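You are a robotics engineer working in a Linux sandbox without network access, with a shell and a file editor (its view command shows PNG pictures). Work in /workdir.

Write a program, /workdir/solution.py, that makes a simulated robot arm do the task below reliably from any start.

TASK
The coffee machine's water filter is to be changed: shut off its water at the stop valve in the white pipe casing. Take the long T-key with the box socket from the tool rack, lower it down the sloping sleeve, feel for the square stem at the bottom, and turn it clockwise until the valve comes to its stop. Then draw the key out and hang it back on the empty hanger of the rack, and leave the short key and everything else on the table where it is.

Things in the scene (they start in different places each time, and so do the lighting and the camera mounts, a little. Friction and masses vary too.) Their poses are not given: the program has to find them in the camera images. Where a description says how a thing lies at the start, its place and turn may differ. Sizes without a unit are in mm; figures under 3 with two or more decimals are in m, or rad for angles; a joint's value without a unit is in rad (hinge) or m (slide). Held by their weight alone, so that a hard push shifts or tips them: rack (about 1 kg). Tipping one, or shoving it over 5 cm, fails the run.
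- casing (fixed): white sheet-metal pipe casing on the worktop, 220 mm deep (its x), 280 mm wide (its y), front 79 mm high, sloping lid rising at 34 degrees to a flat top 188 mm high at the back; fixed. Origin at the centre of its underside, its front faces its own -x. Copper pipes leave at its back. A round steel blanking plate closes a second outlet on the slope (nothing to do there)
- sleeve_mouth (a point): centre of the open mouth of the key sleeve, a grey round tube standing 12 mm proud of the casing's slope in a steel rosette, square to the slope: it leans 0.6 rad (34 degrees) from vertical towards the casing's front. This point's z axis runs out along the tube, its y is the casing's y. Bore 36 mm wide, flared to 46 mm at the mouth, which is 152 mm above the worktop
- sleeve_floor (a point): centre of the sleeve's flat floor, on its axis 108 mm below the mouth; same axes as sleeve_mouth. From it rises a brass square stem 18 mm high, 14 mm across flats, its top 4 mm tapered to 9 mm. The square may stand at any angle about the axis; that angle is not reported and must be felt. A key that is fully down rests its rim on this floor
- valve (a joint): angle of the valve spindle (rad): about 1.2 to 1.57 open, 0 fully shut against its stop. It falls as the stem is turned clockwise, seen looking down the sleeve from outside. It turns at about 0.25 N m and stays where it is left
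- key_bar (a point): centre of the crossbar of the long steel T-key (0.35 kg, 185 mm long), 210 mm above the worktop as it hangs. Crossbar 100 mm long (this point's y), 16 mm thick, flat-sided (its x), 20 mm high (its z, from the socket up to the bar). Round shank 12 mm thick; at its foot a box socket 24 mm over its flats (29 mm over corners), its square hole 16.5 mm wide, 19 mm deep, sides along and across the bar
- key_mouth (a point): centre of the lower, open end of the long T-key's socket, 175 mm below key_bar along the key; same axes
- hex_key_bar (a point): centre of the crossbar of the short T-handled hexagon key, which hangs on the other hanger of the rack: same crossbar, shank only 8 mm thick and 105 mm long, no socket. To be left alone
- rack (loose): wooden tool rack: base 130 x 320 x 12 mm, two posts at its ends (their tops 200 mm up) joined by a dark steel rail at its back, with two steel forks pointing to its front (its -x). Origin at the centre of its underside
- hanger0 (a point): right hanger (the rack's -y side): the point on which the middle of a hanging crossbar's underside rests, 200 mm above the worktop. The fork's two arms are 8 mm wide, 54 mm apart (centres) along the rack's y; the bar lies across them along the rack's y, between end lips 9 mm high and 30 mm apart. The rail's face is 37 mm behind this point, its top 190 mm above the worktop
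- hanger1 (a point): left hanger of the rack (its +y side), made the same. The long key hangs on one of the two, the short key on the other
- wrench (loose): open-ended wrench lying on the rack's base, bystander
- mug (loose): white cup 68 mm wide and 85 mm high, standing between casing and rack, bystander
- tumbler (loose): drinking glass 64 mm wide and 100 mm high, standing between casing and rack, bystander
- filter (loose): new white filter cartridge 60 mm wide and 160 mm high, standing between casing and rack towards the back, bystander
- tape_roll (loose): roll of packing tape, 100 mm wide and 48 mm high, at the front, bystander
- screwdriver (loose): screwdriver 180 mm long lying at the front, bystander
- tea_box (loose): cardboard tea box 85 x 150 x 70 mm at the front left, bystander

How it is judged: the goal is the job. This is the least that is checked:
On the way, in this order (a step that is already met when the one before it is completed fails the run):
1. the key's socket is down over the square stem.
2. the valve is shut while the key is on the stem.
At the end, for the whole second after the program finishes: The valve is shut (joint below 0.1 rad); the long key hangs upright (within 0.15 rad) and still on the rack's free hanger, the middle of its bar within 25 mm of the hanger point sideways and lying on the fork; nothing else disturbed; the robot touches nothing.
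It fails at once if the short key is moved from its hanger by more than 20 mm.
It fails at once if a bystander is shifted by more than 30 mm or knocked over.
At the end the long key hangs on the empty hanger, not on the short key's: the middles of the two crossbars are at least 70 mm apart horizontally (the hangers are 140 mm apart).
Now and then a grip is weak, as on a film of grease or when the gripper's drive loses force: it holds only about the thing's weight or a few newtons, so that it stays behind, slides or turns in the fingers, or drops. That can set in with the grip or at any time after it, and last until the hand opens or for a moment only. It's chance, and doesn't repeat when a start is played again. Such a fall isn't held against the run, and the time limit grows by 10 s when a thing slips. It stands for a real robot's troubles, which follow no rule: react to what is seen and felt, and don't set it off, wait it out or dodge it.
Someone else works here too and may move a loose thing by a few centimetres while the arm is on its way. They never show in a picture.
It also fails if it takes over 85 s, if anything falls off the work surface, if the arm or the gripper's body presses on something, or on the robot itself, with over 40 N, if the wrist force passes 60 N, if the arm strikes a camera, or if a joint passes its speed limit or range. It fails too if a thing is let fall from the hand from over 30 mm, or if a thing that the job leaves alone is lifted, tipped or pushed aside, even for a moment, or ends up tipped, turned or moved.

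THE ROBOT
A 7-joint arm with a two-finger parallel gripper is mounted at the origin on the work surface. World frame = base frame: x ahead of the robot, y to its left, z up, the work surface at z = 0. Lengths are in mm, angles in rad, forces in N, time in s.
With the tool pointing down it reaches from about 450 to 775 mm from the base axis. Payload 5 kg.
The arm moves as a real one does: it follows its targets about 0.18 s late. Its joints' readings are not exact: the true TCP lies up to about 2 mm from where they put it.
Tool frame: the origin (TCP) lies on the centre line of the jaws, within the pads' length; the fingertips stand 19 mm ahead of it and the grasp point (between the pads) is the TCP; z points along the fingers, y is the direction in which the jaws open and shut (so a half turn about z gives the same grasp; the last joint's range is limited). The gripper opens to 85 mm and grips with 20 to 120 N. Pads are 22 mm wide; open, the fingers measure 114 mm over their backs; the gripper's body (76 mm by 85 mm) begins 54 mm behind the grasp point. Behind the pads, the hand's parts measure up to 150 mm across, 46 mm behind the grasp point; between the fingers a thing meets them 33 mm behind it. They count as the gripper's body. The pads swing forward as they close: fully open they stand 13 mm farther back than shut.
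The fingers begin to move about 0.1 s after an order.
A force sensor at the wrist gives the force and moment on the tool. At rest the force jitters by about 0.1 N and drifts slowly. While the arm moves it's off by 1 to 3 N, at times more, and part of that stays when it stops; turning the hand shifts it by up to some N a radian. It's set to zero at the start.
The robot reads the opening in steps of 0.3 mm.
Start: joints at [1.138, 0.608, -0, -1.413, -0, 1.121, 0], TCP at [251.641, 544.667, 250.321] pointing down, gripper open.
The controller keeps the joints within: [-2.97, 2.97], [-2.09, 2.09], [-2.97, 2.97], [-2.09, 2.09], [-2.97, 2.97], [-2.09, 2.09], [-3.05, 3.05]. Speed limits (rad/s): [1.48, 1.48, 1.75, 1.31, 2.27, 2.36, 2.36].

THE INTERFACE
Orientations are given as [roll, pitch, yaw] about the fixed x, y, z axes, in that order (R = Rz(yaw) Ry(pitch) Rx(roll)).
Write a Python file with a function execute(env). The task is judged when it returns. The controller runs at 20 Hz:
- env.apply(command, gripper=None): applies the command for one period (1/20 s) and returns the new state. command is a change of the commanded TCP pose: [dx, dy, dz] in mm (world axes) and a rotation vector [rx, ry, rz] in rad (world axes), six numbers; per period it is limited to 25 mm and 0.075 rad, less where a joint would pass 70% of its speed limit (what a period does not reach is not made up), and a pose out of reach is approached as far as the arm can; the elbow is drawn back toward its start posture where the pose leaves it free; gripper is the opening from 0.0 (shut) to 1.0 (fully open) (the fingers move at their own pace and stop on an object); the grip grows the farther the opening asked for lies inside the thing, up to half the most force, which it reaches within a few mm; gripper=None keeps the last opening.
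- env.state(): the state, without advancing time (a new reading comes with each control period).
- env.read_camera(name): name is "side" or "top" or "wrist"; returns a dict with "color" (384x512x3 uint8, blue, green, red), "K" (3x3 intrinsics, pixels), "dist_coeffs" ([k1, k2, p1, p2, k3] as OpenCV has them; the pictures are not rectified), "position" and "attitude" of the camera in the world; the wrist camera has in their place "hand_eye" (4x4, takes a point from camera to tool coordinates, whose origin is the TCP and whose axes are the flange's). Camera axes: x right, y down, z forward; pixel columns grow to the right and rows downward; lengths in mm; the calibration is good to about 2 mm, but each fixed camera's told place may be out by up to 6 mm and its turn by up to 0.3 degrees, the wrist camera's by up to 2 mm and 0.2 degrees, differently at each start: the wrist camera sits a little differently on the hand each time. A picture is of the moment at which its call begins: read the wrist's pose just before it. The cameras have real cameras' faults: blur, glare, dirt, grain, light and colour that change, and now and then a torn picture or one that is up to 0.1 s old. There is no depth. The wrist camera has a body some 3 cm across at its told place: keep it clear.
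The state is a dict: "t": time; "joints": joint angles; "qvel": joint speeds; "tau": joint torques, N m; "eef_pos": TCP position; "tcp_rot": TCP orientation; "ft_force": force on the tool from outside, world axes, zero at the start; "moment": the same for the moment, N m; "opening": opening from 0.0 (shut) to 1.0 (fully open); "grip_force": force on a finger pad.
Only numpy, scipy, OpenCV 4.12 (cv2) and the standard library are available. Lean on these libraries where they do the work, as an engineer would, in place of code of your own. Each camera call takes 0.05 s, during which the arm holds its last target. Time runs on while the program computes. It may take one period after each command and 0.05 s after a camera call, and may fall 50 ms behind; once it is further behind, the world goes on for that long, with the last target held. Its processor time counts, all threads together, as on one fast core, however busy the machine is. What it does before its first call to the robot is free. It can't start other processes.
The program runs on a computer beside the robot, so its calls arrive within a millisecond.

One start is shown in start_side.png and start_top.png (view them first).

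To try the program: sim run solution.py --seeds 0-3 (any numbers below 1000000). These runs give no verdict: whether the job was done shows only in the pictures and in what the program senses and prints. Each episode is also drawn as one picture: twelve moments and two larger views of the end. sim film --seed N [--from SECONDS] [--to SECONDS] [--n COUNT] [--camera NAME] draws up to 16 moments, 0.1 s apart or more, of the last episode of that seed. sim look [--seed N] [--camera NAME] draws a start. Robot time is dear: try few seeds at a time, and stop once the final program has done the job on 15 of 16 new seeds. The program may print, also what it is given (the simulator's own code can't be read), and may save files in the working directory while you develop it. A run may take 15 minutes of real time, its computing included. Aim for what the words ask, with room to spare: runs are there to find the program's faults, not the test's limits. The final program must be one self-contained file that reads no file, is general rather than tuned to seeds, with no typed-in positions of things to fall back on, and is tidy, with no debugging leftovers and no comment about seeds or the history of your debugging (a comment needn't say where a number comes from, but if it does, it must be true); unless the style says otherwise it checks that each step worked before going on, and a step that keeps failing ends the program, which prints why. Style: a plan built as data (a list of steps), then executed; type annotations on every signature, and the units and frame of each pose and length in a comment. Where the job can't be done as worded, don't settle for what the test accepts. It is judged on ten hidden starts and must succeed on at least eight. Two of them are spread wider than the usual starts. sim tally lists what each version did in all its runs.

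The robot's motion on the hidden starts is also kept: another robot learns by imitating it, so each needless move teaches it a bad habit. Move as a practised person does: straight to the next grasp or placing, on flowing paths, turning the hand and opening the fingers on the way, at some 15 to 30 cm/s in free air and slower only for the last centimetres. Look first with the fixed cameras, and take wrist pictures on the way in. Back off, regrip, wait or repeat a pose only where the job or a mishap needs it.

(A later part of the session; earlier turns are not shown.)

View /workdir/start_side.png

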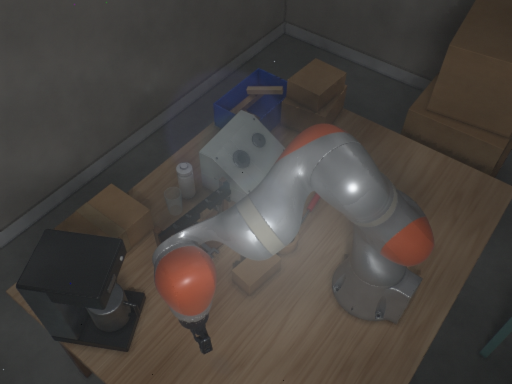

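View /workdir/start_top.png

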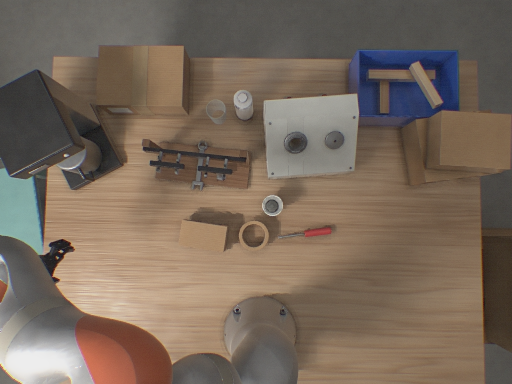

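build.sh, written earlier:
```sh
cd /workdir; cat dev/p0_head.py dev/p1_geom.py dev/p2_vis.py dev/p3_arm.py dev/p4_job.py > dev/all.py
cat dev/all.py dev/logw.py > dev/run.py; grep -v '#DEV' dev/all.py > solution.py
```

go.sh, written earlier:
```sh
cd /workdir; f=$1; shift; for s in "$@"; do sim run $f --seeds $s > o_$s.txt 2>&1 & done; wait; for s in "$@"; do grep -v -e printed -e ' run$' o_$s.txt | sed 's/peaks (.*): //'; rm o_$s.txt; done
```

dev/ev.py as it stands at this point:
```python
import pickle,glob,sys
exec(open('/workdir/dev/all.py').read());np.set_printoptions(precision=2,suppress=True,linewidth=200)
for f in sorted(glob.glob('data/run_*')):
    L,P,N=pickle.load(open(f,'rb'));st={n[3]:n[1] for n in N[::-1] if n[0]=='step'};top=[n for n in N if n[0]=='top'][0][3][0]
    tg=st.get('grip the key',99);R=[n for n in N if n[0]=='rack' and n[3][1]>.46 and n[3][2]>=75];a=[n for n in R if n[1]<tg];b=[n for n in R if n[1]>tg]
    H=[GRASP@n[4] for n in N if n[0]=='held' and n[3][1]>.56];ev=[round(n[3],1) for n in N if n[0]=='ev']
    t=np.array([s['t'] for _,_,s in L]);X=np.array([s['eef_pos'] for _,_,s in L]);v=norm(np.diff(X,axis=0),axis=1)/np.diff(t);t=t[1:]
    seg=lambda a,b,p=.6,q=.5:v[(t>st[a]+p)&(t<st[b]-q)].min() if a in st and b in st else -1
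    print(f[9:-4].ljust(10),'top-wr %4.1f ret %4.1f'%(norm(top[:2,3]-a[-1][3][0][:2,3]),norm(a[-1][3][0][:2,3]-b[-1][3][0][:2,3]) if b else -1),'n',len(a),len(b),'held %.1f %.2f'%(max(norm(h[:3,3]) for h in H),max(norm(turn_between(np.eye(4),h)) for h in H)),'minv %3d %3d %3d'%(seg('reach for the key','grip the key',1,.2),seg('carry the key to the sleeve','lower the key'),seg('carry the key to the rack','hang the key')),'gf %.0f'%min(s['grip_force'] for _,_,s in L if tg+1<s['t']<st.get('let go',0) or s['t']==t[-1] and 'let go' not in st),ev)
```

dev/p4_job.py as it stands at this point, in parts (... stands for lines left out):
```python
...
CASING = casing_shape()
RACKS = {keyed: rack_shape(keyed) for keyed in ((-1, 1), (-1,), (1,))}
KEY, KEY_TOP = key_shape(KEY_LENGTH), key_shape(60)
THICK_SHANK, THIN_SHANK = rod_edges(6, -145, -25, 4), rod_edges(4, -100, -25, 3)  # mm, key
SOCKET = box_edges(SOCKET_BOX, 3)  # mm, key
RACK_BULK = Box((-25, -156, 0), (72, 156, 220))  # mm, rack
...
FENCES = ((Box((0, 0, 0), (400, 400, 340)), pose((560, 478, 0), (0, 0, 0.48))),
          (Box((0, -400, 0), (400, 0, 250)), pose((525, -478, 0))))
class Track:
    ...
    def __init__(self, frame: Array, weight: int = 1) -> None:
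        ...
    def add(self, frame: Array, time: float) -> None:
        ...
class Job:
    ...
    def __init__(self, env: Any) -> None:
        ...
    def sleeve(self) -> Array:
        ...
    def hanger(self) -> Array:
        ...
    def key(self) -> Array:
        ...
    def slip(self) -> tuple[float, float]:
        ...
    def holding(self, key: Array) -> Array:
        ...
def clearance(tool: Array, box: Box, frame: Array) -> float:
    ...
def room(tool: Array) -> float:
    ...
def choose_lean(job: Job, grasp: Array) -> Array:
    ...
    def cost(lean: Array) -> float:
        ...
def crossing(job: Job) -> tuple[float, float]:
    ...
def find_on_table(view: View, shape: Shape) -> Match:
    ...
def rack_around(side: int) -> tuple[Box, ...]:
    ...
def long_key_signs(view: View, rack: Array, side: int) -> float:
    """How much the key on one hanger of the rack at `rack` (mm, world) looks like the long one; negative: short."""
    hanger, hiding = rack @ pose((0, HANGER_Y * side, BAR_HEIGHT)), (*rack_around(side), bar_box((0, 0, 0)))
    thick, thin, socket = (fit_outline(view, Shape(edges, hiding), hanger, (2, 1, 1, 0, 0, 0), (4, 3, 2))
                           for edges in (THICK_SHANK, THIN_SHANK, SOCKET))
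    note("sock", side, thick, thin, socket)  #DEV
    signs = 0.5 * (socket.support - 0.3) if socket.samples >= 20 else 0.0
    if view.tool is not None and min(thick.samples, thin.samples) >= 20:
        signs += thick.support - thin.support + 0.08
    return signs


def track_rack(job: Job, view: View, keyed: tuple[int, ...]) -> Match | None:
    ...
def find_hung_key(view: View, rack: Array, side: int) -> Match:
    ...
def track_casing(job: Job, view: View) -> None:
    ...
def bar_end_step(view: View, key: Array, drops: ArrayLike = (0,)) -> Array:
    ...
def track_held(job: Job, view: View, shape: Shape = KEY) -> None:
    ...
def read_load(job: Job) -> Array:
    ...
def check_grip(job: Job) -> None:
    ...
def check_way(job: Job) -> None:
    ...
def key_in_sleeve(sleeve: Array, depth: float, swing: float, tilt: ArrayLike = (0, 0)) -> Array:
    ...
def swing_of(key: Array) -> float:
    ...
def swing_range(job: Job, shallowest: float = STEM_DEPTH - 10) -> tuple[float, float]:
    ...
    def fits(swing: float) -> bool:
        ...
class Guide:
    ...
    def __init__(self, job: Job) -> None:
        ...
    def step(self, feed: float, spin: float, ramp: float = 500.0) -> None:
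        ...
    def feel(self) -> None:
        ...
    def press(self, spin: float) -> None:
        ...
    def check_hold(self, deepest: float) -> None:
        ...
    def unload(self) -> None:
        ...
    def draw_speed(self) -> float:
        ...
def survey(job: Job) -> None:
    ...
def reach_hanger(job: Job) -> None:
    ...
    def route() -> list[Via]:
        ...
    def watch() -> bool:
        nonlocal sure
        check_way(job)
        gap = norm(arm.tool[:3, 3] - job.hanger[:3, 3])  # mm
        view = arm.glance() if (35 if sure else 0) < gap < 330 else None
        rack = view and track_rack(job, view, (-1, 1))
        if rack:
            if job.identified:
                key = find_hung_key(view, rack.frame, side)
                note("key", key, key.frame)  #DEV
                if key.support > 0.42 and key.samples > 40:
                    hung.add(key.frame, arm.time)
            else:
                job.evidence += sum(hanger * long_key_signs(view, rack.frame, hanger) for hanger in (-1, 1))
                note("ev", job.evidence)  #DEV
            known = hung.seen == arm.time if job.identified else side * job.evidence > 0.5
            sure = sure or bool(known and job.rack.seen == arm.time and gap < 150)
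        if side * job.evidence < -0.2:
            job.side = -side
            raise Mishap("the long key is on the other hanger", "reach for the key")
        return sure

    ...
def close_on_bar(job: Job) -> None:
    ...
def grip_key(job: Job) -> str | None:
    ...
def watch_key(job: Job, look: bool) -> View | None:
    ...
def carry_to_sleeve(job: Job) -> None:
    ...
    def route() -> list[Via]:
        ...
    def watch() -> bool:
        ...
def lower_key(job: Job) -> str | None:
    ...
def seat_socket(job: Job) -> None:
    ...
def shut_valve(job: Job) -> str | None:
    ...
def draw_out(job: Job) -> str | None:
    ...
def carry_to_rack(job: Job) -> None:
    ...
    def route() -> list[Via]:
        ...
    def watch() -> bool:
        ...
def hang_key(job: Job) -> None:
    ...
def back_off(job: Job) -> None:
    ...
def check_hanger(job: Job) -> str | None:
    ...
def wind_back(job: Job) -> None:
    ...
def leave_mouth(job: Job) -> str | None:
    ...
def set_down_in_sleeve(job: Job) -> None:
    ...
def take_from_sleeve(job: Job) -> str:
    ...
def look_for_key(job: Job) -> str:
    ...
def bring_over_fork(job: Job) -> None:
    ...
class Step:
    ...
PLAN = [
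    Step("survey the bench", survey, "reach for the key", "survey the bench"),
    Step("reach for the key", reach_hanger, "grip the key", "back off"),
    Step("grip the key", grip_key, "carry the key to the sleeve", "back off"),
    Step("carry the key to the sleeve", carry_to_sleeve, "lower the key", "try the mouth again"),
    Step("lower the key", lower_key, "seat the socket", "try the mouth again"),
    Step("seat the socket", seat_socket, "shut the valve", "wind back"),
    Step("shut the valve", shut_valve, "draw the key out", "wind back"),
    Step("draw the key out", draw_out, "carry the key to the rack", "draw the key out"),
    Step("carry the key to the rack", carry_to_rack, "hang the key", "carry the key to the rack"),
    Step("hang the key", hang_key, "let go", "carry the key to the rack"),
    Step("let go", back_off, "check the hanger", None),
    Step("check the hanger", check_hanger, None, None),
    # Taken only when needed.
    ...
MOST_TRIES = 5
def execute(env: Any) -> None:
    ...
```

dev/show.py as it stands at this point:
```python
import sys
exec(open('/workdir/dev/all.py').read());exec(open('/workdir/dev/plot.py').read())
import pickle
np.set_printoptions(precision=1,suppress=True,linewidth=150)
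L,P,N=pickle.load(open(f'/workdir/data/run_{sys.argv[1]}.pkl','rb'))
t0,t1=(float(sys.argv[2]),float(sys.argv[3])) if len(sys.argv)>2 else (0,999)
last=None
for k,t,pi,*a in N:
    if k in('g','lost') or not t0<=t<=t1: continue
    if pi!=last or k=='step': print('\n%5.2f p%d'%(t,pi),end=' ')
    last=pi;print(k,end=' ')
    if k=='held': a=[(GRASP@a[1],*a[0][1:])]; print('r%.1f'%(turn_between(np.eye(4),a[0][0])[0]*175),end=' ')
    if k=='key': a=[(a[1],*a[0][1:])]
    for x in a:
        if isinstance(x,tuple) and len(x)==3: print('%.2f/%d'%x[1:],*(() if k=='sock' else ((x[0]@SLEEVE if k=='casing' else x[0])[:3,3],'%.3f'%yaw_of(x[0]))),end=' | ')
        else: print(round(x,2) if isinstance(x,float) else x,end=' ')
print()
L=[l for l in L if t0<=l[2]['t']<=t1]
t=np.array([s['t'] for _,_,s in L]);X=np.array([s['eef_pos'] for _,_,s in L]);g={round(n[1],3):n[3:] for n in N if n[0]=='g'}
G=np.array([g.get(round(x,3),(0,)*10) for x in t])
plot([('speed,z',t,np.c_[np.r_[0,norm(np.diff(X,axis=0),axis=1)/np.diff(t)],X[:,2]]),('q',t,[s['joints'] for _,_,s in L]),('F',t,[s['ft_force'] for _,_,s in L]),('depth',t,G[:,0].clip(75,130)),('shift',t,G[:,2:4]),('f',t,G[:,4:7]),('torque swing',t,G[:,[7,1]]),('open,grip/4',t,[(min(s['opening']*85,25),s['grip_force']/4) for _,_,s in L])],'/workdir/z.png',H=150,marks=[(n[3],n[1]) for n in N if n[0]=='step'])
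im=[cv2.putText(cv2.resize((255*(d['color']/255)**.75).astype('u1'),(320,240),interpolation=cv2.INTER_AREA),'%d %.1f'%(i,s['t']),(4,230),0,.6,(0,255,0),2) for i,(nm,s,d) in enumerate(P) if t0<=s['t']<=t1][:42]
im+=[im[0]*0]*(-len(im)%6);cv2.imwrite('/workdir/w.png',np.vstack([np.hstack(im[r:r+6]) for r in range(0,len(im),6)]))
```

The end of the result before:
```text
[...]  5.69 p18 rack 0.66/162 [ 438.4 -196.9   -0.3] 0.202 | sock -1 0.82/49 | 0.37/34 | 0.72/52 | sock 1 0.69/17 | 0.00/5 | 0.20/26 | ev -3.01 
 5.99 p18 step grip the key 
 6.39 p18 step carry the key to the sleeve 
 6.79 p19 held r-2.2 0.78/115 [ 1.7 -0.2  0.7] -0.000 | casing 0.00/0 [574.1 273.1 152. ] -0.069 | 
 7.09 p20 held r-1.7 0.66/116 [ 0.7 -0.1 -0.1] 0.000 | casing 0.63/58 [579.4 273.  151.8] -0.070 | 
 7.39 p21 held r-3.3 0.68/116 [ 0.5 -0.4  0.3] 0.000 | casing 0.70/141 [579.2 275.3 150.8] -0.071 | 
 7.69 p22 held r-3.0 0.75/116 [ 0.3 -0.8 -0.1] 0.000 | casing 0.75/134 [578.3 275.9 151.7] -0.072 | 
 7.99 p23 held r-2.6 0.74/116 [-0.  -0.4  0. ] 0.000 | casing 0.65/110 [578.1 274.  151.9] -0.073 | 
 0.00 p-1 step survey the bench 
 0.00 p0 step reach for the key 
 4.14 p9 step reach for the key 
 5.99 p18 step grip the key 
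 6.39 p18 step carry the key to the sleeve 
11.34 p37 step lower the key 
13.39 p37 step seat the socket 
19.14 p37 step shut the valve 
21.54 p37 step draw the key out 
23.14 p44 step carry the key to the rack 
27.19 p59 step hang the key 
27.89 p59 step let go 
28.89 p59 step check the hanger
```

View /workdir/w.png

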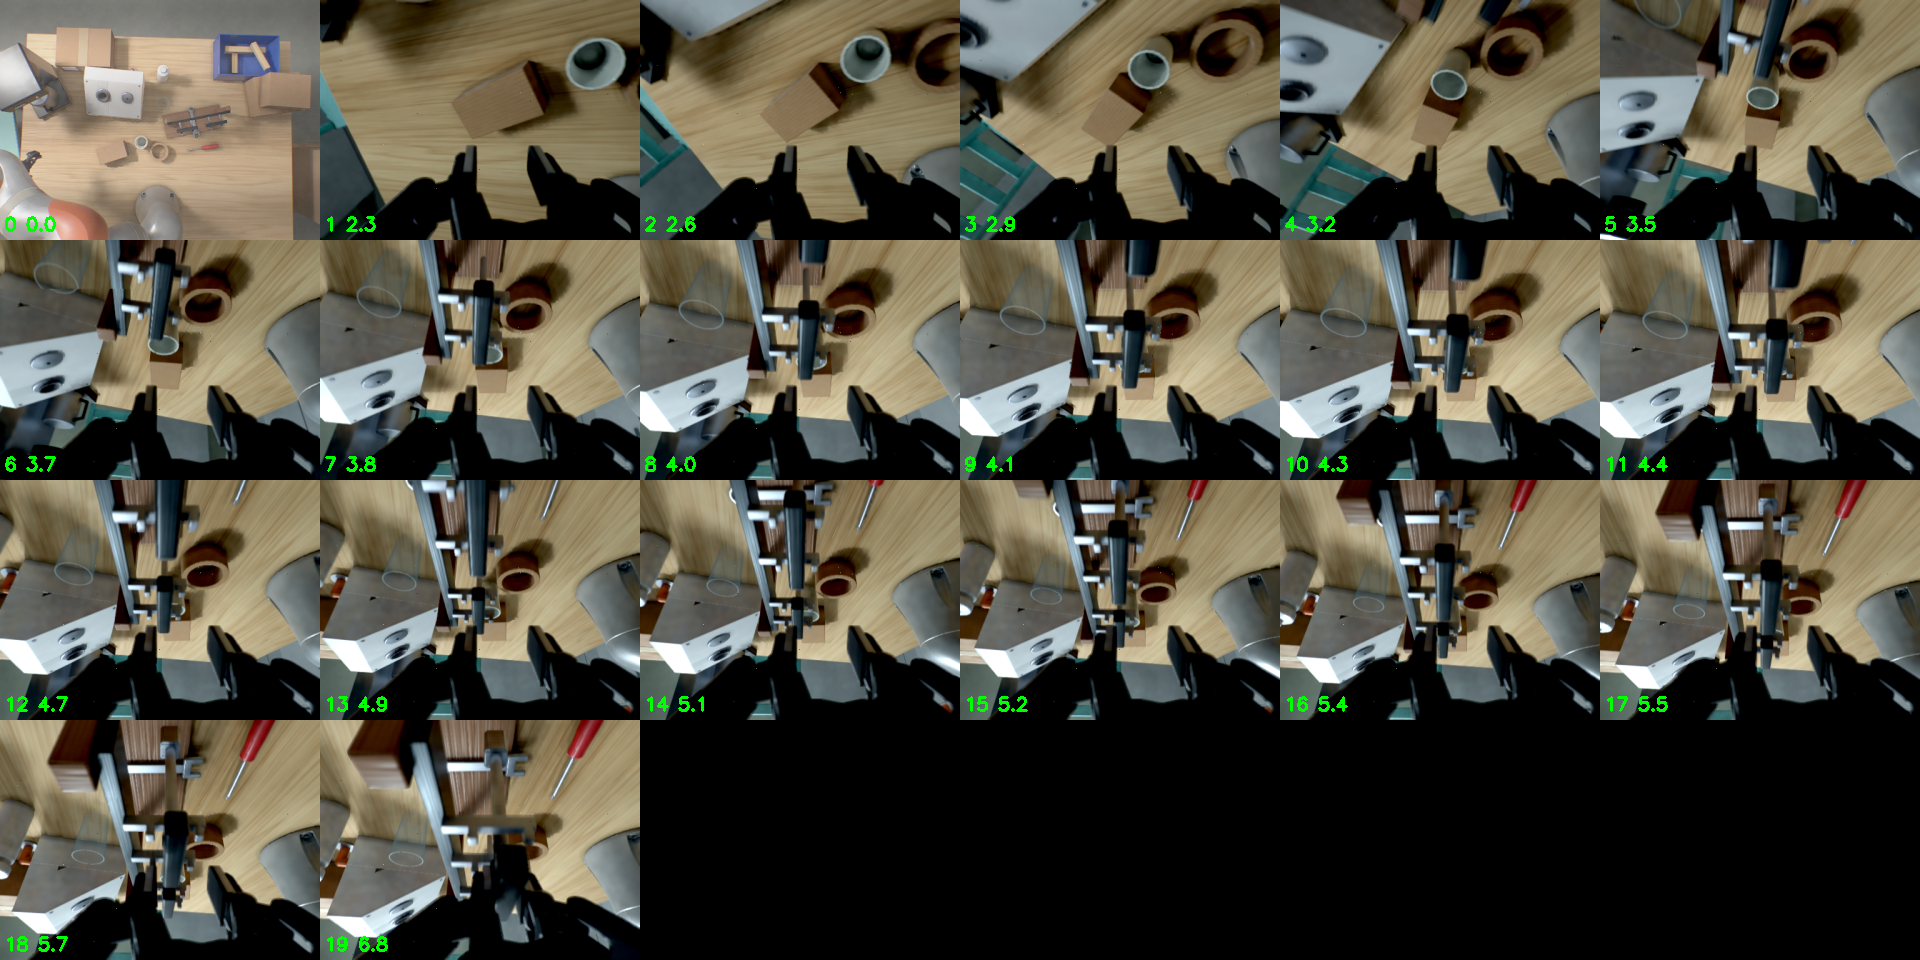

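```bash
cd /workdir && cat > dev/cap1.py <<'E'
import pickle
def execute(env):
    d={n:env.read_camera(n) for n in("top","side")}
    pickle.dump(d,open('/workdir/data/c_%d_%d.pkl'%tuple(round(x*10) for x in d['top']['position'][1:]),'wb'))
E
sim run dev/cap1.py --seeds 108-109 | grep ran; python3 - <<'E'
import pickle,glob,os
exec(open('/workdir/dev/all.py').read());np.set_printoptions(precision=2,suppress=True,linewidth=220)
truth={}
for f in glob.glob('data/run_*'):
    L,P,N=pickle.load(open(f,'rb'));ev=[n[3] for n in N if n[0]=='ev']
    if ev: truth[f[9:-4]]=int(np.sign(ev[-1]))
got=[]
def note(k,*a): got.append(a)
for f in sorted(glob.glob('data/s[0-9][0-9].pkl'))+glob.glob('data/c_*'):
    d=pickle.load(open(f,'rb'));tag='%d_%d'%tuple(np.round(d['top']['position'][1:]*10))
    v=View(d['top']);R=find_on_table(v,RACKS[(-1,1)]).frame;got.clear()
    e=sum(s*long_key_signs(v,R,s) for s in(-1,1));s0=truth.get(tag,0)
    w=View(d['side']);m=fit_outline(w,RACKS[(-1,1)],R,(6,6,4,0,0,.01),(6,4,3,2));got.clear()
    for s in(-1,1): long_key_signs(w,m.frame,s)
    t=s0 or int(np.sign(e));a,b=(got[0],got[1]) if t<0 else (got[1],got[0])
    print(f[5:-4].ljust(12),'truth %2d top %5.2f'%(s0,e*t),'side rack %.2f y %4d'%(m.support,R[1,3]),' long',*['%.2f/%2d'%(x.support,x.samples) for x in a[1:]],' short',*['%.2f/%2d'%(x.support,x.samples) for x in b[1:]])
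E
```

```text
seed 108: ran (1.4 s)
seed 109: ran (1.4 s)
s00          truth  0 top  0.09 side rack 0.30 y  194  long 0.27/55 0.46/45 0.18/52  short 0.12/57 0.20/50 0.20/52
s01          truth  0 top  0.17 side rack 0.60 y -251  long 0.80/60 0.77/50 0.58/52  short 0.21/60 0.29/50 0.10/52
s02          truth  1 top  0.12 side rack 0.52 y  204  long 0.12/60 0.07/50 0.28/52  short 0.00/60 0.00/50 0.06/52
s03          truth -1 top  0.17 side rack 0.73 y -272  long 0.29/49 0.52/37 0.11/52  short 0.08/49 0.19/36 0.01/52
s04          truth  0 top  0.06 side rack 0.62 y  199  long 0.11/50 0.13/39 0.23/52  short 0.50/52 0.59/34 0.17/52
s05          truth  0 top  0.24 side rack 0.55 y -179  long 0.08/60 0.11/50 0.07/52  short 0.58/60 0.71/50 0.08/52
s06          truth  0 top  0.19 side rack 0.73 y  239  long 0.29/60 0.40/50 0.05/52  short 0.50/56 0.58/50 0.11/52
s07          truth  0 top  0.29 side rack 0.65 y -263  long 0.15/55 0.23/45 0.09/52  short 0.37/56 0.41/46 0.12/52
s08          truth -1 top  0.30 side rack 0.34 y  214  long 0.03/55 0.08/45 0.01/52  short 0.18/60 0.25/50 0.12/52
s09          truth  1 top  0.27 side rack 0.54 y -266  long 0.68/49 0.70/35 0.32/52  short 0.36/51 0.42/35 0.04/52
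s10          truth  1 top  0.25 side rack 0.61 y  275  long 0.06/49 0.15/33 0.03/52  short 0.26/47 0.42/32 0.27/52
s11          truth  1 top  0.12 side rack 0.22 y  354  long 0.08/48 0.13/38 0.02/52  short 0.17/49 0.17/37 0.21/52
s12          truth -1 top  0.21 side rack 0.73 y -153  long 0.50/49 0.49/35 0.30/52  short 0.56/49 0.73/33 0.18/52
s13          truth -1 top  0.33 side rack 0.68 y -175  long 0.50/60 0.61/50 0.41/52  short 0.57/60 0.69/50 0.05/52
s14          truth -1 top  0.15 side rack 0.69 y -266  long 0.54/51 0.33/36 0.22/52  short 0.48/49 0.56/35 0.12/52
s15          truth  1 top  0.34 side rack 0.70 y  161  long 0.54/60 0.82/50 0.03/52  short 0.49/60 0.76/50 0.02/52
s16          truth -1 top  0.24 side rack 0.77 y -310  long 0.41/51 0.46/36 0.16/52  short 0.43/49 0.66/35 0.09/52
s17          truth -1 top  0.33 side rack 0.70 y  146  long 0.41/60 0.56/50 0.23/52  short 0.44/60 0.66/50 0.11/52
s18          truth  1 top  0.22 side rack 0.56 y -261  long 0.56/56 0.58/46 0.21/52  short 0.09/55 0.06/45 0.15/52
s19          truth  1 top  0.33 side rack 0.65 y -208  long 0.54/56 0.46/50 0.51/52  short 0.25/55 0.47/45 0.10/52
s20          truth -1 top  0.05 side rack 0.21 y -251  long 0.05/50 0.07/36 0.06/52  short 0.02/50 0.01/35 0.01/52
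s21          truth -1 top  0.02 side rack 0.57 y  270  long 0.07/60 0.03/50 0.58/52  short 0.15/60 0.19/50 0.11/52
s22          truth  1 top  0.33 side rack 0.69 y -254  long 0.44/49 0.64/34 0.00/52  short 0.59/50 0.51/35 0.39/52
s23          truth  0 top  0.32 side rack 0.34 y  295  long 0.02/60 0.02/50 0.10/52  short 0.13/60 0.03/50 0.10/52
c_289_12890  truth -1 top -0.11 side rack 0.32 y -203  long 0.20/47 0.22/35 0.02/47  short 0.00/47 0.00/33 0.15/52
c_150_12761  truth  0 top  0.23 side rack 0.21 y  195  long 0.37/57 0.54/50 0.25/52  short 0.18/55 0.22/45 0.21/52
```

```bash
cd /workdir && python3 - <<'E'
exec(open('dev/ed.py').read()); R=F('p4_job.py')
R('''    signs = 0.5 * (socket.support - 0.3) if socket.samples >= 20 else 0.0
    if view.tool is not None and min(thick.samples, thin.samples) >= 20:
''','''    signs = 0.25 * (socket.support - 0.3) if socket.samples >= 20 else 0.0  # the wrench below can mimic a socket
    if view.tool is not None and min(thick.samples, thin.samples) >= 15:
''')
R('''                    hung.add(key.frame, arm.time)
            else:
                job.evidence += sum(hanger * long_key_signs(view, rack.frame, hanger) for hanger in (-1, 1))
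''','''                    hung.add(key.frame, arm.time)
                known = hung.seen == arm.time
            else:
                signs = {hanger: long_key_signs(view, rack.frame, hanger) for hanger in (-1, 1)}
                job.evidence += signs[1] - signs[-1]
                known = side * job.evidence > 0.4 and signs[side] > 0
''')
R('''            known = hung.seen == arm.time if job.identified else side * job.evidence > 0.5
''','')
R('side * job.evidence < -0.2','side * job.evidence < -0.12')
E
sh dev/build.sh; python3 - <<'E'
import pickle,glob,os
exec(open('/workdir/dev/all.py').read());np.set_printoptions(precision=2,suppress=True,linewidth=220)
for f in sorted(glob.glob('data/run_*'),key=os.path.getmtime):
    L,P,N=pickle.load(open(f,'rb'));ev=[n[3] for n in N if n[0]=='ev']
    if not ev: continue
    s=np.sign(ev[-1]);S=[n for n in N if n[0]=='sock'];e=0;out=[]
    for i,(a,b) in enumerate(zip(S[::2],S[1::2])):
        t,o=(a,b) if a[3]==s else (b,a)
        g=lambda n:(.25*(n[6][1]-.3) if n[6][2]>=20 else 0)+((n[4][1]-n[5][1]+.08) if i and min(n[4][2],n[5][2])>=15 else 0)
        e+=g(t)-g(o);out.append('%5.2f(%3d,%3d)'%(e,100*g(t),100*g(o)))
    print(f[9:-4].ljust(10),' '.join(out[:10]))
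E
```

```text
248_12954   0.15( 15,  0)  0.41( 26,  0)  0.74( 32,  0)  0.98( 24,  0)
156_13042   0.14( 12, -1)  0.72( 52, -4)  1.36( 44,-19)  2.12( 32,-43)  2.94( 36,-45)  3.61( 40,-26)
333_13048   0.06(  5,  0)  0.06(  0,  0)  0.06(  0,  0)  0.41( 35,  0)  1.03( 62,  0)  1.56( 52,  0)
66_13098    0.13(  7, -4)  0.58( 39, -5)  1.28( 27,-42)  2.17( 29,-60)  2.50( 32,  0)
82_13101    0.07(  7,  0)  0.65( 58,  0)  1.24( 57,  0)  2.03( 55,-23)  2.77( 42,-31)  3.41( 53,-11)
135_13062   0.17( 10, -6)  0.74( 57,  0)  1.06( 32,  0)  1.28( 21,  0)
230_12927   0.11( 11,  0)  0.39(  0,-28)  0.74(  8,-27)  1.50( 52,-22)  1.93( 43,  0)  2.22( 28,  0)  2.64( 42,  0)
159_12970   0.06(  4, -2)  0.40( 12,-21)  0.83( 23,-19)  1.51( 38,-28)  1.75( 23,  0)  2.02( 27,  0)  2.44( 41,  0)
165_13057   0.10(  3, -6)  0.48(  5,-32)  0.99( 26,-24)  1.67( 50,-17)  2.00( 32,  0)  2.37( 37,  0)  2.89( 51,  0)
203_13048   0.18( 11, -5)  0.18(  0,  0)  0.18(  0,  0)  0.67( 49,  0)  1.26( 58,  0)
281_12897   0.17( 10, -6)  0.56( 38,  0)  0.71( 14,  0)  1.18( 47,  0)
-64_13017   0.11(  8, -2)  0.51( 11,-28)  1.27( 37,-38)  1.97( 38,-30)  2.24( 27,  0)  2.48( 23,  0)  2.84( 36,  0)
-10_13027   0.12( 10, -1)  1.01( 51,-37)  1.80( 39,-39)  2.23( 42,  0)
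86_12985    0.17( 13, -3)  0.66( 48,  0)  1.25( 24,-35)  1.81( 26,-29)  2.17( 25,-10)  2.44( 26,  0)
332_13057   0.03(  2,  0)  0.25(  0,-22)  0.50(  5,-19)  0.87( 39,  2)  1.19( 32,  0)  1.48( 28,  0)  1.98( 49,  0)
41_12768    0.16( 11, -4)  0.74( 52, -5)  1.37( 38,-25)  2.06( 24,-44)  2.48( 12,-30)  3.24( 35,-40)
11_13070    0.18( 12, -5)  0.55(  6,-30)  1.22( 52,-14)  1.68( 46,  0)  2.23( 54,  0)  2.50( 27,  0)  2.95( 45,  0)  3.45( 49,  0)
325_12894   0.01(  0, -1) -0.01( -1,  0)  0.35( 35,  0)  0.35(  0,  0)  0.57( 21,  0)  0.75( 18,  0)  0.87( 11,  0)  0.96(  8,  0)  1.07( 10,  0)  1.22( 14,  0)
289_13086   0.13(  5, -6)  0.62( 49,  0)  1.24( 55, -7)  2.33( 47,-61)  3.15( 58,-23)  3.87( 56,-16)  4.43( 56,  0)  5.07( 51,-11)
360_12923   0.13( 12,  0)  0.49(  6,-30)  0.99( 16,-32)  1.25( 24, -1)  1.55( 29,  0)  1.89( 34,  0)  2.24( 34,  0)  2.66( 42,  0)  3.13( 46,  0)
323_13062   0.05(  7,  2)  0.43(  7,-30)  0.93( 15,-34)  1.26( 24, -9)  1.55( 28,  0)  1.75( 20,  0)  2.01( 25,  0)  2.27( 26,  0)
-25_12790   0.08(  9,  1)  0.70( 23,-38)  1.51( 48,-33)  1.90( 38,  0)  2.31( 41,  0)  2.54( 22,  0)  2.89( 35,  0)  3.38( 49,  0)
95_13075    0.15( 12, -2)  0.47(  0,-31)  0.50(  0, -3)  0.76( 25,  0)  1.18( 41,  0)  1.50( 32,  0)  1.90( 39,  0)  2.22( 32,  0)  2.56( 33,  0)
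-2_12801    0.10(  9,  0)  0.10(  0,  0)  0.10(  0,  0)  0.34( 24,  0)  0.53( 19,  0)  0.87( 34,  0)  1.38( 50,  0)  1.91( 53,  0)
283_13045   0.11( 12,  1)  0.75( 36,-27)  1.19( 20,-23)  1.42(  1,-21)  1.71( 11,-18)  1.91( 19,  0)  2.09( 17,  0)
90_12745    0.16( 11, -5)  0.96( 32,-46)  1.83( 36,-49)  2.63( 36,-44)  3.47( 25,-58)  4.02( 35,-18)
289_12890  -0.05(  8, 13) -0.05(  0,  0) -0.05(  0,  0)  0.19(  0,-24)  0.44(  0,-25)  0.63(  0,-18)  0.92(  0,-29)  1.14(  0,-21)  1.14(  0,  0)  1.14(  0,  0)
```

```bash
cd /workdir && python3 dev/ev.py | grep -E '^(289_12890|90_12745)'; python3 dev/show.py 289_12890 | sed -n '/carry the key to the sleeve/,/lower the key/p' | cut -c1-130
```

View /workdir/z.png

```text
 6.39 p18 step carry the key to the sleeve 
 6.79 p19 held r-2.2 0.78/115 [ 1.7 -0.2  0.7] -0.000 | casing 0.00/0 [574.1 273.1 152. ] -0.069 | 
 7.09 p20 held r-1.7 0.66/116 [ 0.7 -0.1 -0.1] 0.000 | casing 0.63/58 [579.4 273.  151.8] -0.070 | 
 7.39 p21 held r-3.3 0.68/116 [ 0.5 -0.4  0.3] 0.000 | casing 0.70/141 [579.2 275.3 150.8] -0.071 | 
 7.69 p22 held r-3.0 0.75/116 [ 0.3 -0.8 -0.1] 0.000 | casing 0.75/134 [578.3 275.9 151.7] -0.072 | 
 7.99 p23 held r-2.6 0.74/116 [-0.  -0.4  0. ] 0.000 | casing 0.65/110 [578.1 274.  151.9] -0.073 | 
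 8.29 p24 held r-2.7 0.83/116 [-0.2 -0.2  0.2] 0.000 | casing 0.68/47 [578.1 274.7 151.9] -0.074 | 
 8.59 p25 held r-2.5 0.75/116 [ 0.1 -0.4  0. ] 0.000 | casing 0.95/18 [578.3 274.7 152. ] -0.073 | 
 8.89 p26 held r-2.2 0.81/116 [ 0.1 -0.5 -0.1] 0.000 | casing 0.00/0 [578.  274.7 152. ] -0.073 | 
 9.19 p27 held r-2.4 0.75/116 [-0.  -0.4  0. ] 0.000 | casing 0.00/0 [578.  274.7 152. ] -0.073 | 
 9.49 p28 held r-1.9 0.82/116 [ 0.  -0.4  0. ] 0.000 | casing 0.00/0 [578.  274.7 152. ] -0.073 | 
 9.79 p29 held r-1.8 0.75/116 [-0.  -0.3  0.1] 0.000 | casing 0.00/4 [578.  274.7 152. ] -0.073 | 
10.09 p30 held r-1.9 0.74/116 [ 0.  -0.2  0.4] 0.000 | casing 0.00/11 [578.  274.7 152. ] -0.073 | 
10.39 p31 held r-1.9 0.73/116 [ 0.  -0.3  0.2] 0.000 | casing 0.75/36 [582.2 284.1 151.6] -0.073 | 
10.59 p32 held r-1.3 0.74/116 [-0.2 -0.2  0.1] 0.000 | casing 0.79/38 [582.4 284.4 151.6] -0.073 | 
10.74 p33 held r-1.4 0.86/116 [-0.1 -0.4  0.3] 0.000 | casing 0.67/47 [581.7 285.  151.2] -0.074 | 
10.89 p34 held r-1.6 0.72/116 [-0.1 -0.6  0. ] 0.000 | casing 0.61/55 [580.8 283.1 151. ] -0.073 | 
11.04 p35 held r-1.5 0.75/116 [-0.1 -0.6  0.1] 0.000 | casing 0.61/60 [580.6 282.8 151. ] -0.073 | 
11.19 p36 held r-1.3 0.83/116 [ 0.  -0.8 -0.1] 0.000 | casing 0.64/64 [580.4 282.3 151. ] -0.074 | 
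11.34 p37 held r-1.4 0.82/116 [ 0.  -0.8 -0.2] 0.000 | casing 0.67/67 [580.4 282.4 151. ] -0.073 | 
11.34 p37 step lower the key 
Traceback (most recent call last):
  File "/workdir/dev/ev.py", line 9, in <module>
    print(f[9:-4].ljust(10),'top-wr %4.1f ret %4.1f'%(norm(top[:2,3]-a[-1][3][0][:2,3]),norm(a[-1][3][0][:2,3]-b[-1][3][0][:2,3]) if b else -1),'n',len(a),len(b),'held %.1f %.2f'%(max(norm(h[:3,3]) for h in H),max(norm(turn_between(np.eye(4),h)) for h in H)),'minv %3d %3d %3d'%(seg('reach for the key','grip the key',1,.2),seg('carry the key to the sleeve','lower the key'),seg('carry the key to the rack','hang the key')),'gf %.0f'%min(s['grip_force'] for _,_,s in L if tg+1<s['t']<st.get('let go',0) or s['t']==t[-1] and 'let go' not in st),ev)
                                                                                                                                                                                                                                                                                                                                                                                       ~~~^^^^^^^^^^^^^^^^^^^^^^^^^^^^^^^^^^^^^^^^^^^^
  File "/workdir/dev/ev.py", line 8, in <lambda>
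    seg=lambda a,b,p=.6,q=.5:v[(t>st[a]+p)&(t<st[b]-q)].min() if a in st and b in st else -1
                             ~~~~~~~~~~~~~~~~~~~~~~~~~~~~~~^^
ValueError: zero-size array to reduction operation minimum which has no identity
```

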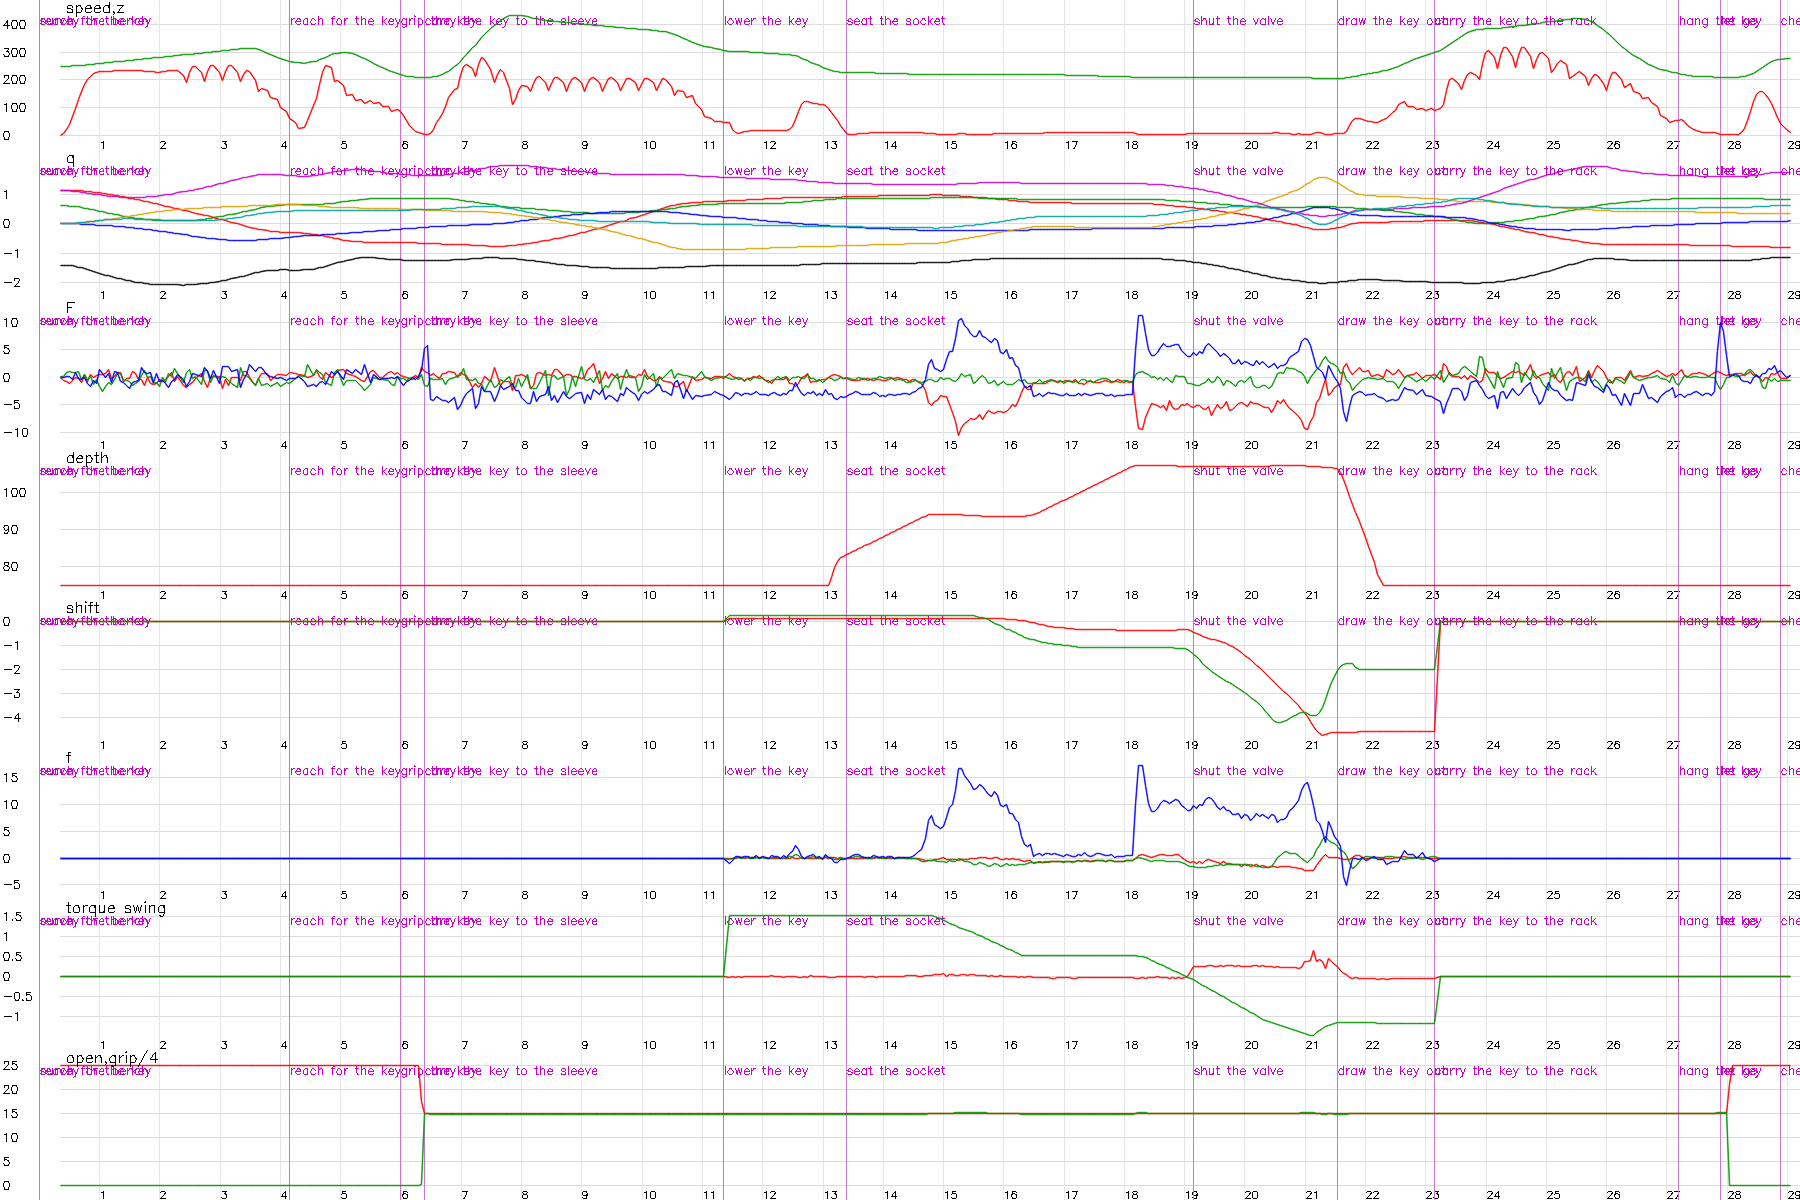

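```bash
cd /workdir && md5sum solution.py; awk 'length>120{print FNR}' solution.py; (sh dev/go.sh solution.py 112 113 114 115; sh dev/go.sh solution.py 116 117 118 119) | grep -v drawn
```

```text
0e80f9ee5bba2f4baeb10c489a51ed19  solution.py
seed 112: ran (31.07 s, 0.27 s of it while the program computed)
  {'wrist_N': 28.91, 'joint_speed': 0.54}
    The valve came to its stop after 1.25 rad, and the key hangs on its hanger.
seed 113: ran (27.34 s, 0.24 s of it while the program computed)
  {'wrist_N': 16.87, 'joint_speed': 0.53}
    The valve came to its stop after 1.40 rad, and the key hangs on its hanger.
seed 114: ran (25.84 s, 0.24 s of it while the program computed)
  {'wrist_N': 18.91, 'joint_speed': 0.44}
    The valve came to its stop after 1.29 rad, and the key hangs on its hanger.
seed 115: ran (24.96 s, 0.26 s of it while the program computed)
  {'wrist_N': 21.16, 'joint_speed': 0.45}
    The valve came to its stop after 1.39 rad, and the key hangs on its hanger.
seed 116: ran (24.12 s, 0.27 s of it while the program computed)
  {'wrist_N': 20.03, 'joint_speed': 0.53}
    The valve came to its stop after 1.59 rad, and the key hangs on its hanger.
seed 117: ran (24.36 s, 0.26 s of it while the program computed)
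  {'wrist_N': 20.59, 'joint_speed': 0.43}
    The valve came to its stop after 1.49 rad, and the key hangs on its hanger.
seed 118: ran (37.61 s, 0.26 s of it while the program computed)
  {'wrist_N': 27.26, 'joint_speed': 0.49}
    4.0 s, reach for the key: the long key is on the other hanger. Next: reach for the key.
    The valve came to its stop after 1.37 rad, and the key hangs on its hanger.
seed 119: ran (22.86 s, 0.26 s of it while the program computed)
  {'wrist_N': 18.86, 'joint_speed': 0.48}
    The valve came to its stop after 1.47 rad, and the key hangs on its hanger.
```

```bash
cd /workdir && (sh dev/go.sh solution.py 120 121 122 123; sh dev/go.sh solution.py 124 125 126 127) | grep -v drawn; sim tally | tail -8; python3 - <<'E'
import cv2,glob,numpy as np
ims=[]
for s in range(112,128):
    f=sorted(glob.glob(f'/workdir/pics/film_*_{s}.png'))[-1];im=cv2.imread(f)[675:]
    ims.append(cv2.putText(np.hstack([cv2.resize(im[:,130:470],(227,300),interpolation=cv2.INTER_AREA),cv2.resize(im[40:340,700:1120],(260,300),interpolation=cv2.INTER_AREA)]),str(s),(4,290),0,.8,(0,255,0),2))
cv2.imwrite('/workdir/w.png',np.vstack([np.hstack(ims[i:i+4]) for i in range(0,16,4)]))
E
```

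View /workdir/w.png

```text
seed 120: ran (28.56 s, 0.26 s of it while the program computed)
  {'wrist_N': 18.9, 'joint_speed': 0.49}
    The valve came to its stop after 1.57 rad, and the key hangs on its hanger.
seed 121: ran (25.59 s, 0.24 s of it while the program computed)
  {'wrist_N': 20.57, 'joint_speed': 0.54}
    The valve came to its stop after 1.34 rad, and the key hangs on its hanger.
seed 122: ran (23.2 s, 0.25 s of it while the program computed)
  {'wrist_N': 26.28, 'joint_speed': 0.5}
    The valve came to its stop after 1.41 rad, and the key hangs on its hanger.
seed 123: ran (32.45 s, 0.25 s of it while the program computed)
  {'wrist_N': 20.66, 'joint_speed': 0.42}
    The valve came to its stop after 1.28 rad, and the key hangs on its hanger.
seed 124: ran (28.12 s, 0.27 s of it while the program computed)
  {'wrist_N': 17.46, 'joint_speed': 0.52}
    The valve came to its stop after 1.32 rad, and the key hangs on its hanger.
seed 125: ran (24.07 s, 0.27 s of it while the program computed)
  {'wrist_N': 26.16, 'joint_speed': 0.53}
    The valve came to its stop after 1.29 rad, and the key hangs on its hanger.
seed 126: ran (24.23 s, 0.28 s of it while the program computed)
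  {'wrist_N': 27.62, 'joint_speed': 0.48}
    The valve came to its stop after 1.52 rad, and the key hangs on its hanger.
seed 127: ran (26.22 s, 0.27 s of it while the program computed)
  {'wrist_N': 20.06, 'joint_speed': 0.52}
    The valve came to its stop after 1.37 rad, and the key hangs on its hanger.
version 20, dev/inj_b.py: 1 runs, on seeds 30; peak wrist force 12 N, highest fall 0 mm, largest shift of a thing to be left alone 0 mm
version 21, dev/inj_a.py: 1 runs, on seeds 28; peak wrist force 16 N, highest fall 0 mm, largest shift of a thing to be left alone 0 mm
version 22, dev/inj_d.py: 1 runs, on seeds 29; peak wrist force 55 N, highest fall 0 mm, largest shift of a thing to be left alone 0 mm
version 23, dev/inj_c.py: 1 runs, on seeds 31; peak wrist force 18 N, highest fall 1 mm, largest shift of a thing to be left alone 0 mm
version 24, solution.py: 12 runs, on seeds 100-111; peak wrist force 29 N, highest fall 0 mm, largest shift of a thing to be left alone 0 mm
version 25, dev/run.py: 2 runs, on seeds 101,109; peak wrist force 29 N, highest fall 0 mm, largest shift of a thing to be left alone 0 mm
version 26, dev/cap1.py: 2 runs, on seeds 108-109; peak wrist force 0 N, highest fall 0 mm, largest shift of a thing to be left alone 0 mm
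version 27, solution.py as it stands: 16 runs, on seeds 112-127; peak wrist force 29 N, highest fall 0 mm, largest shift of a thing to be left alone 0 mm
```

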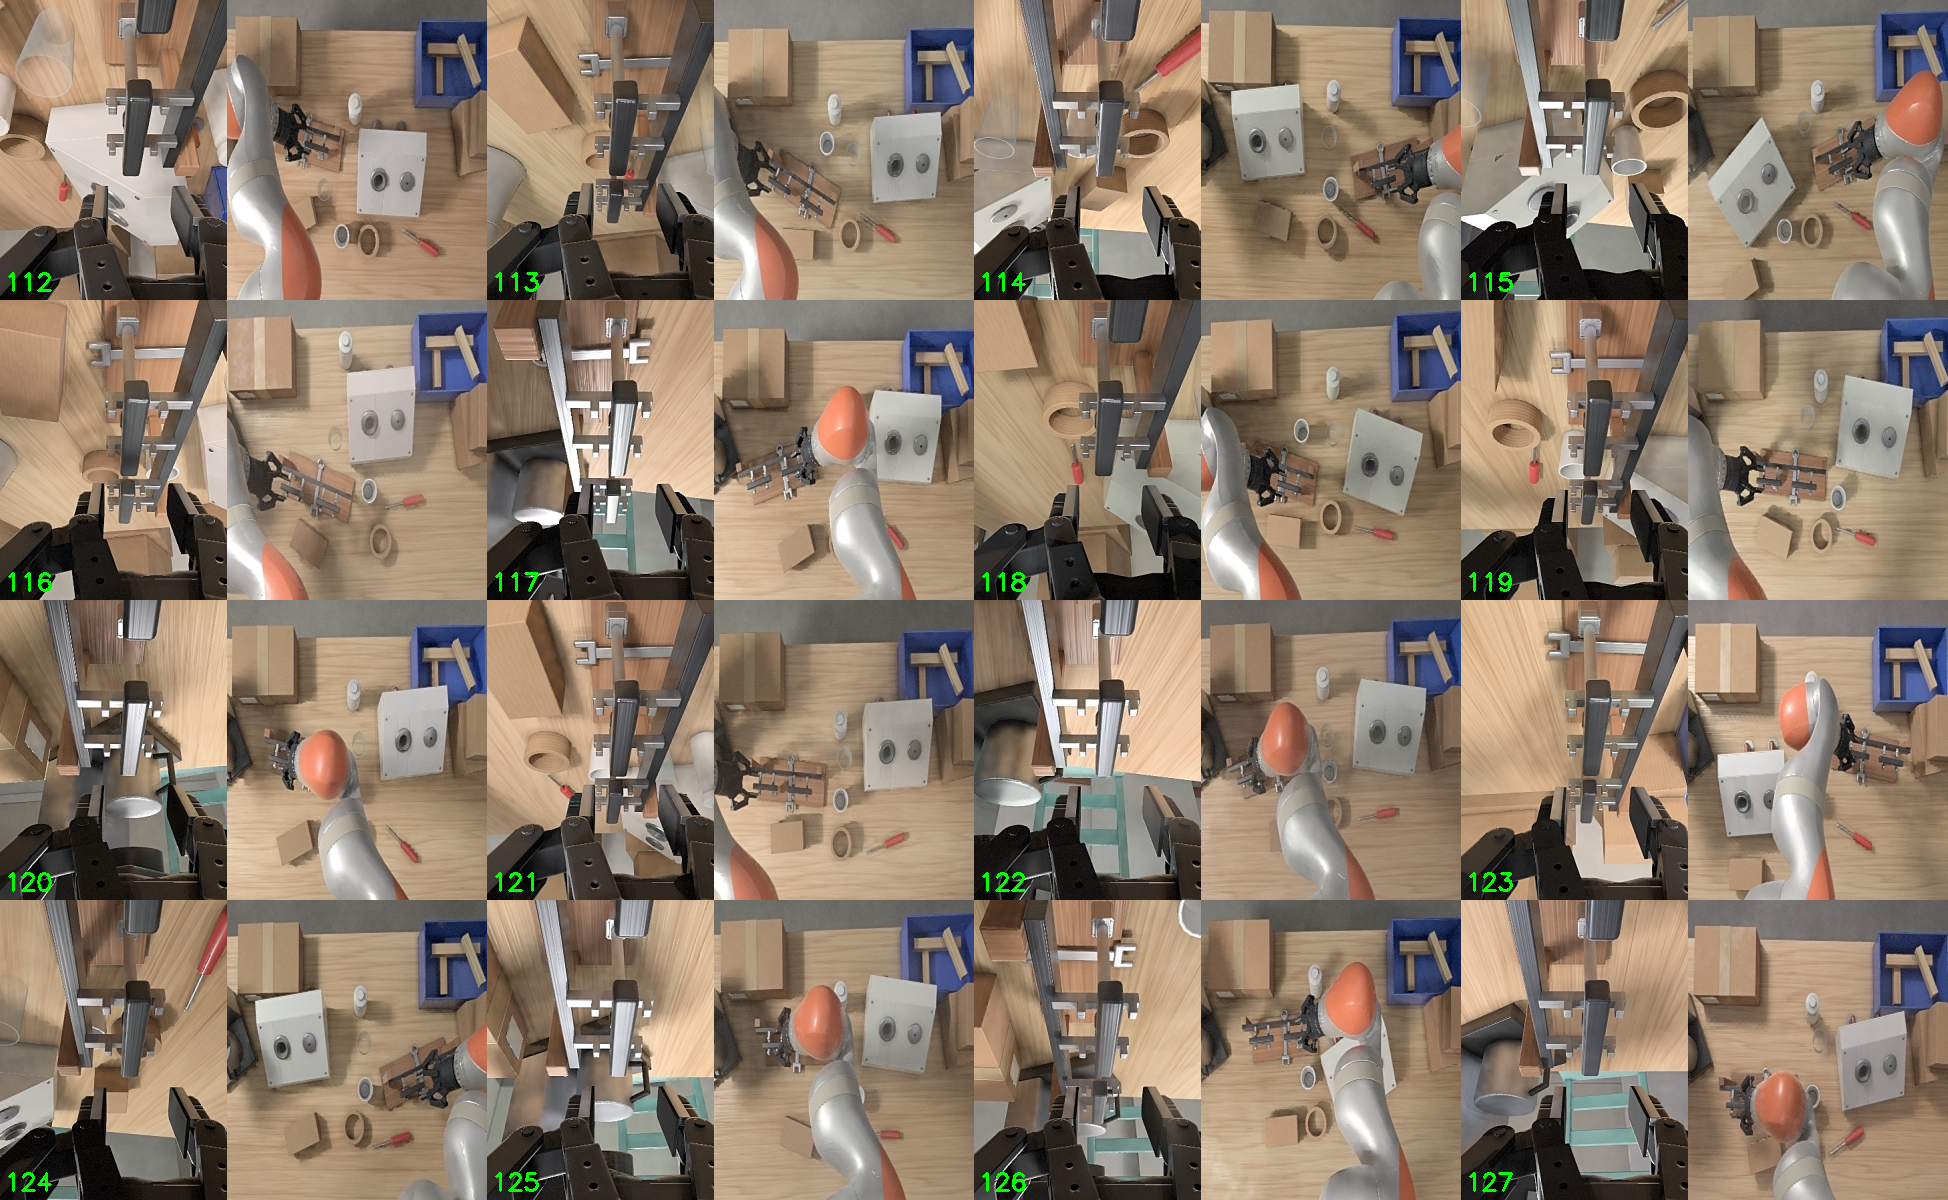

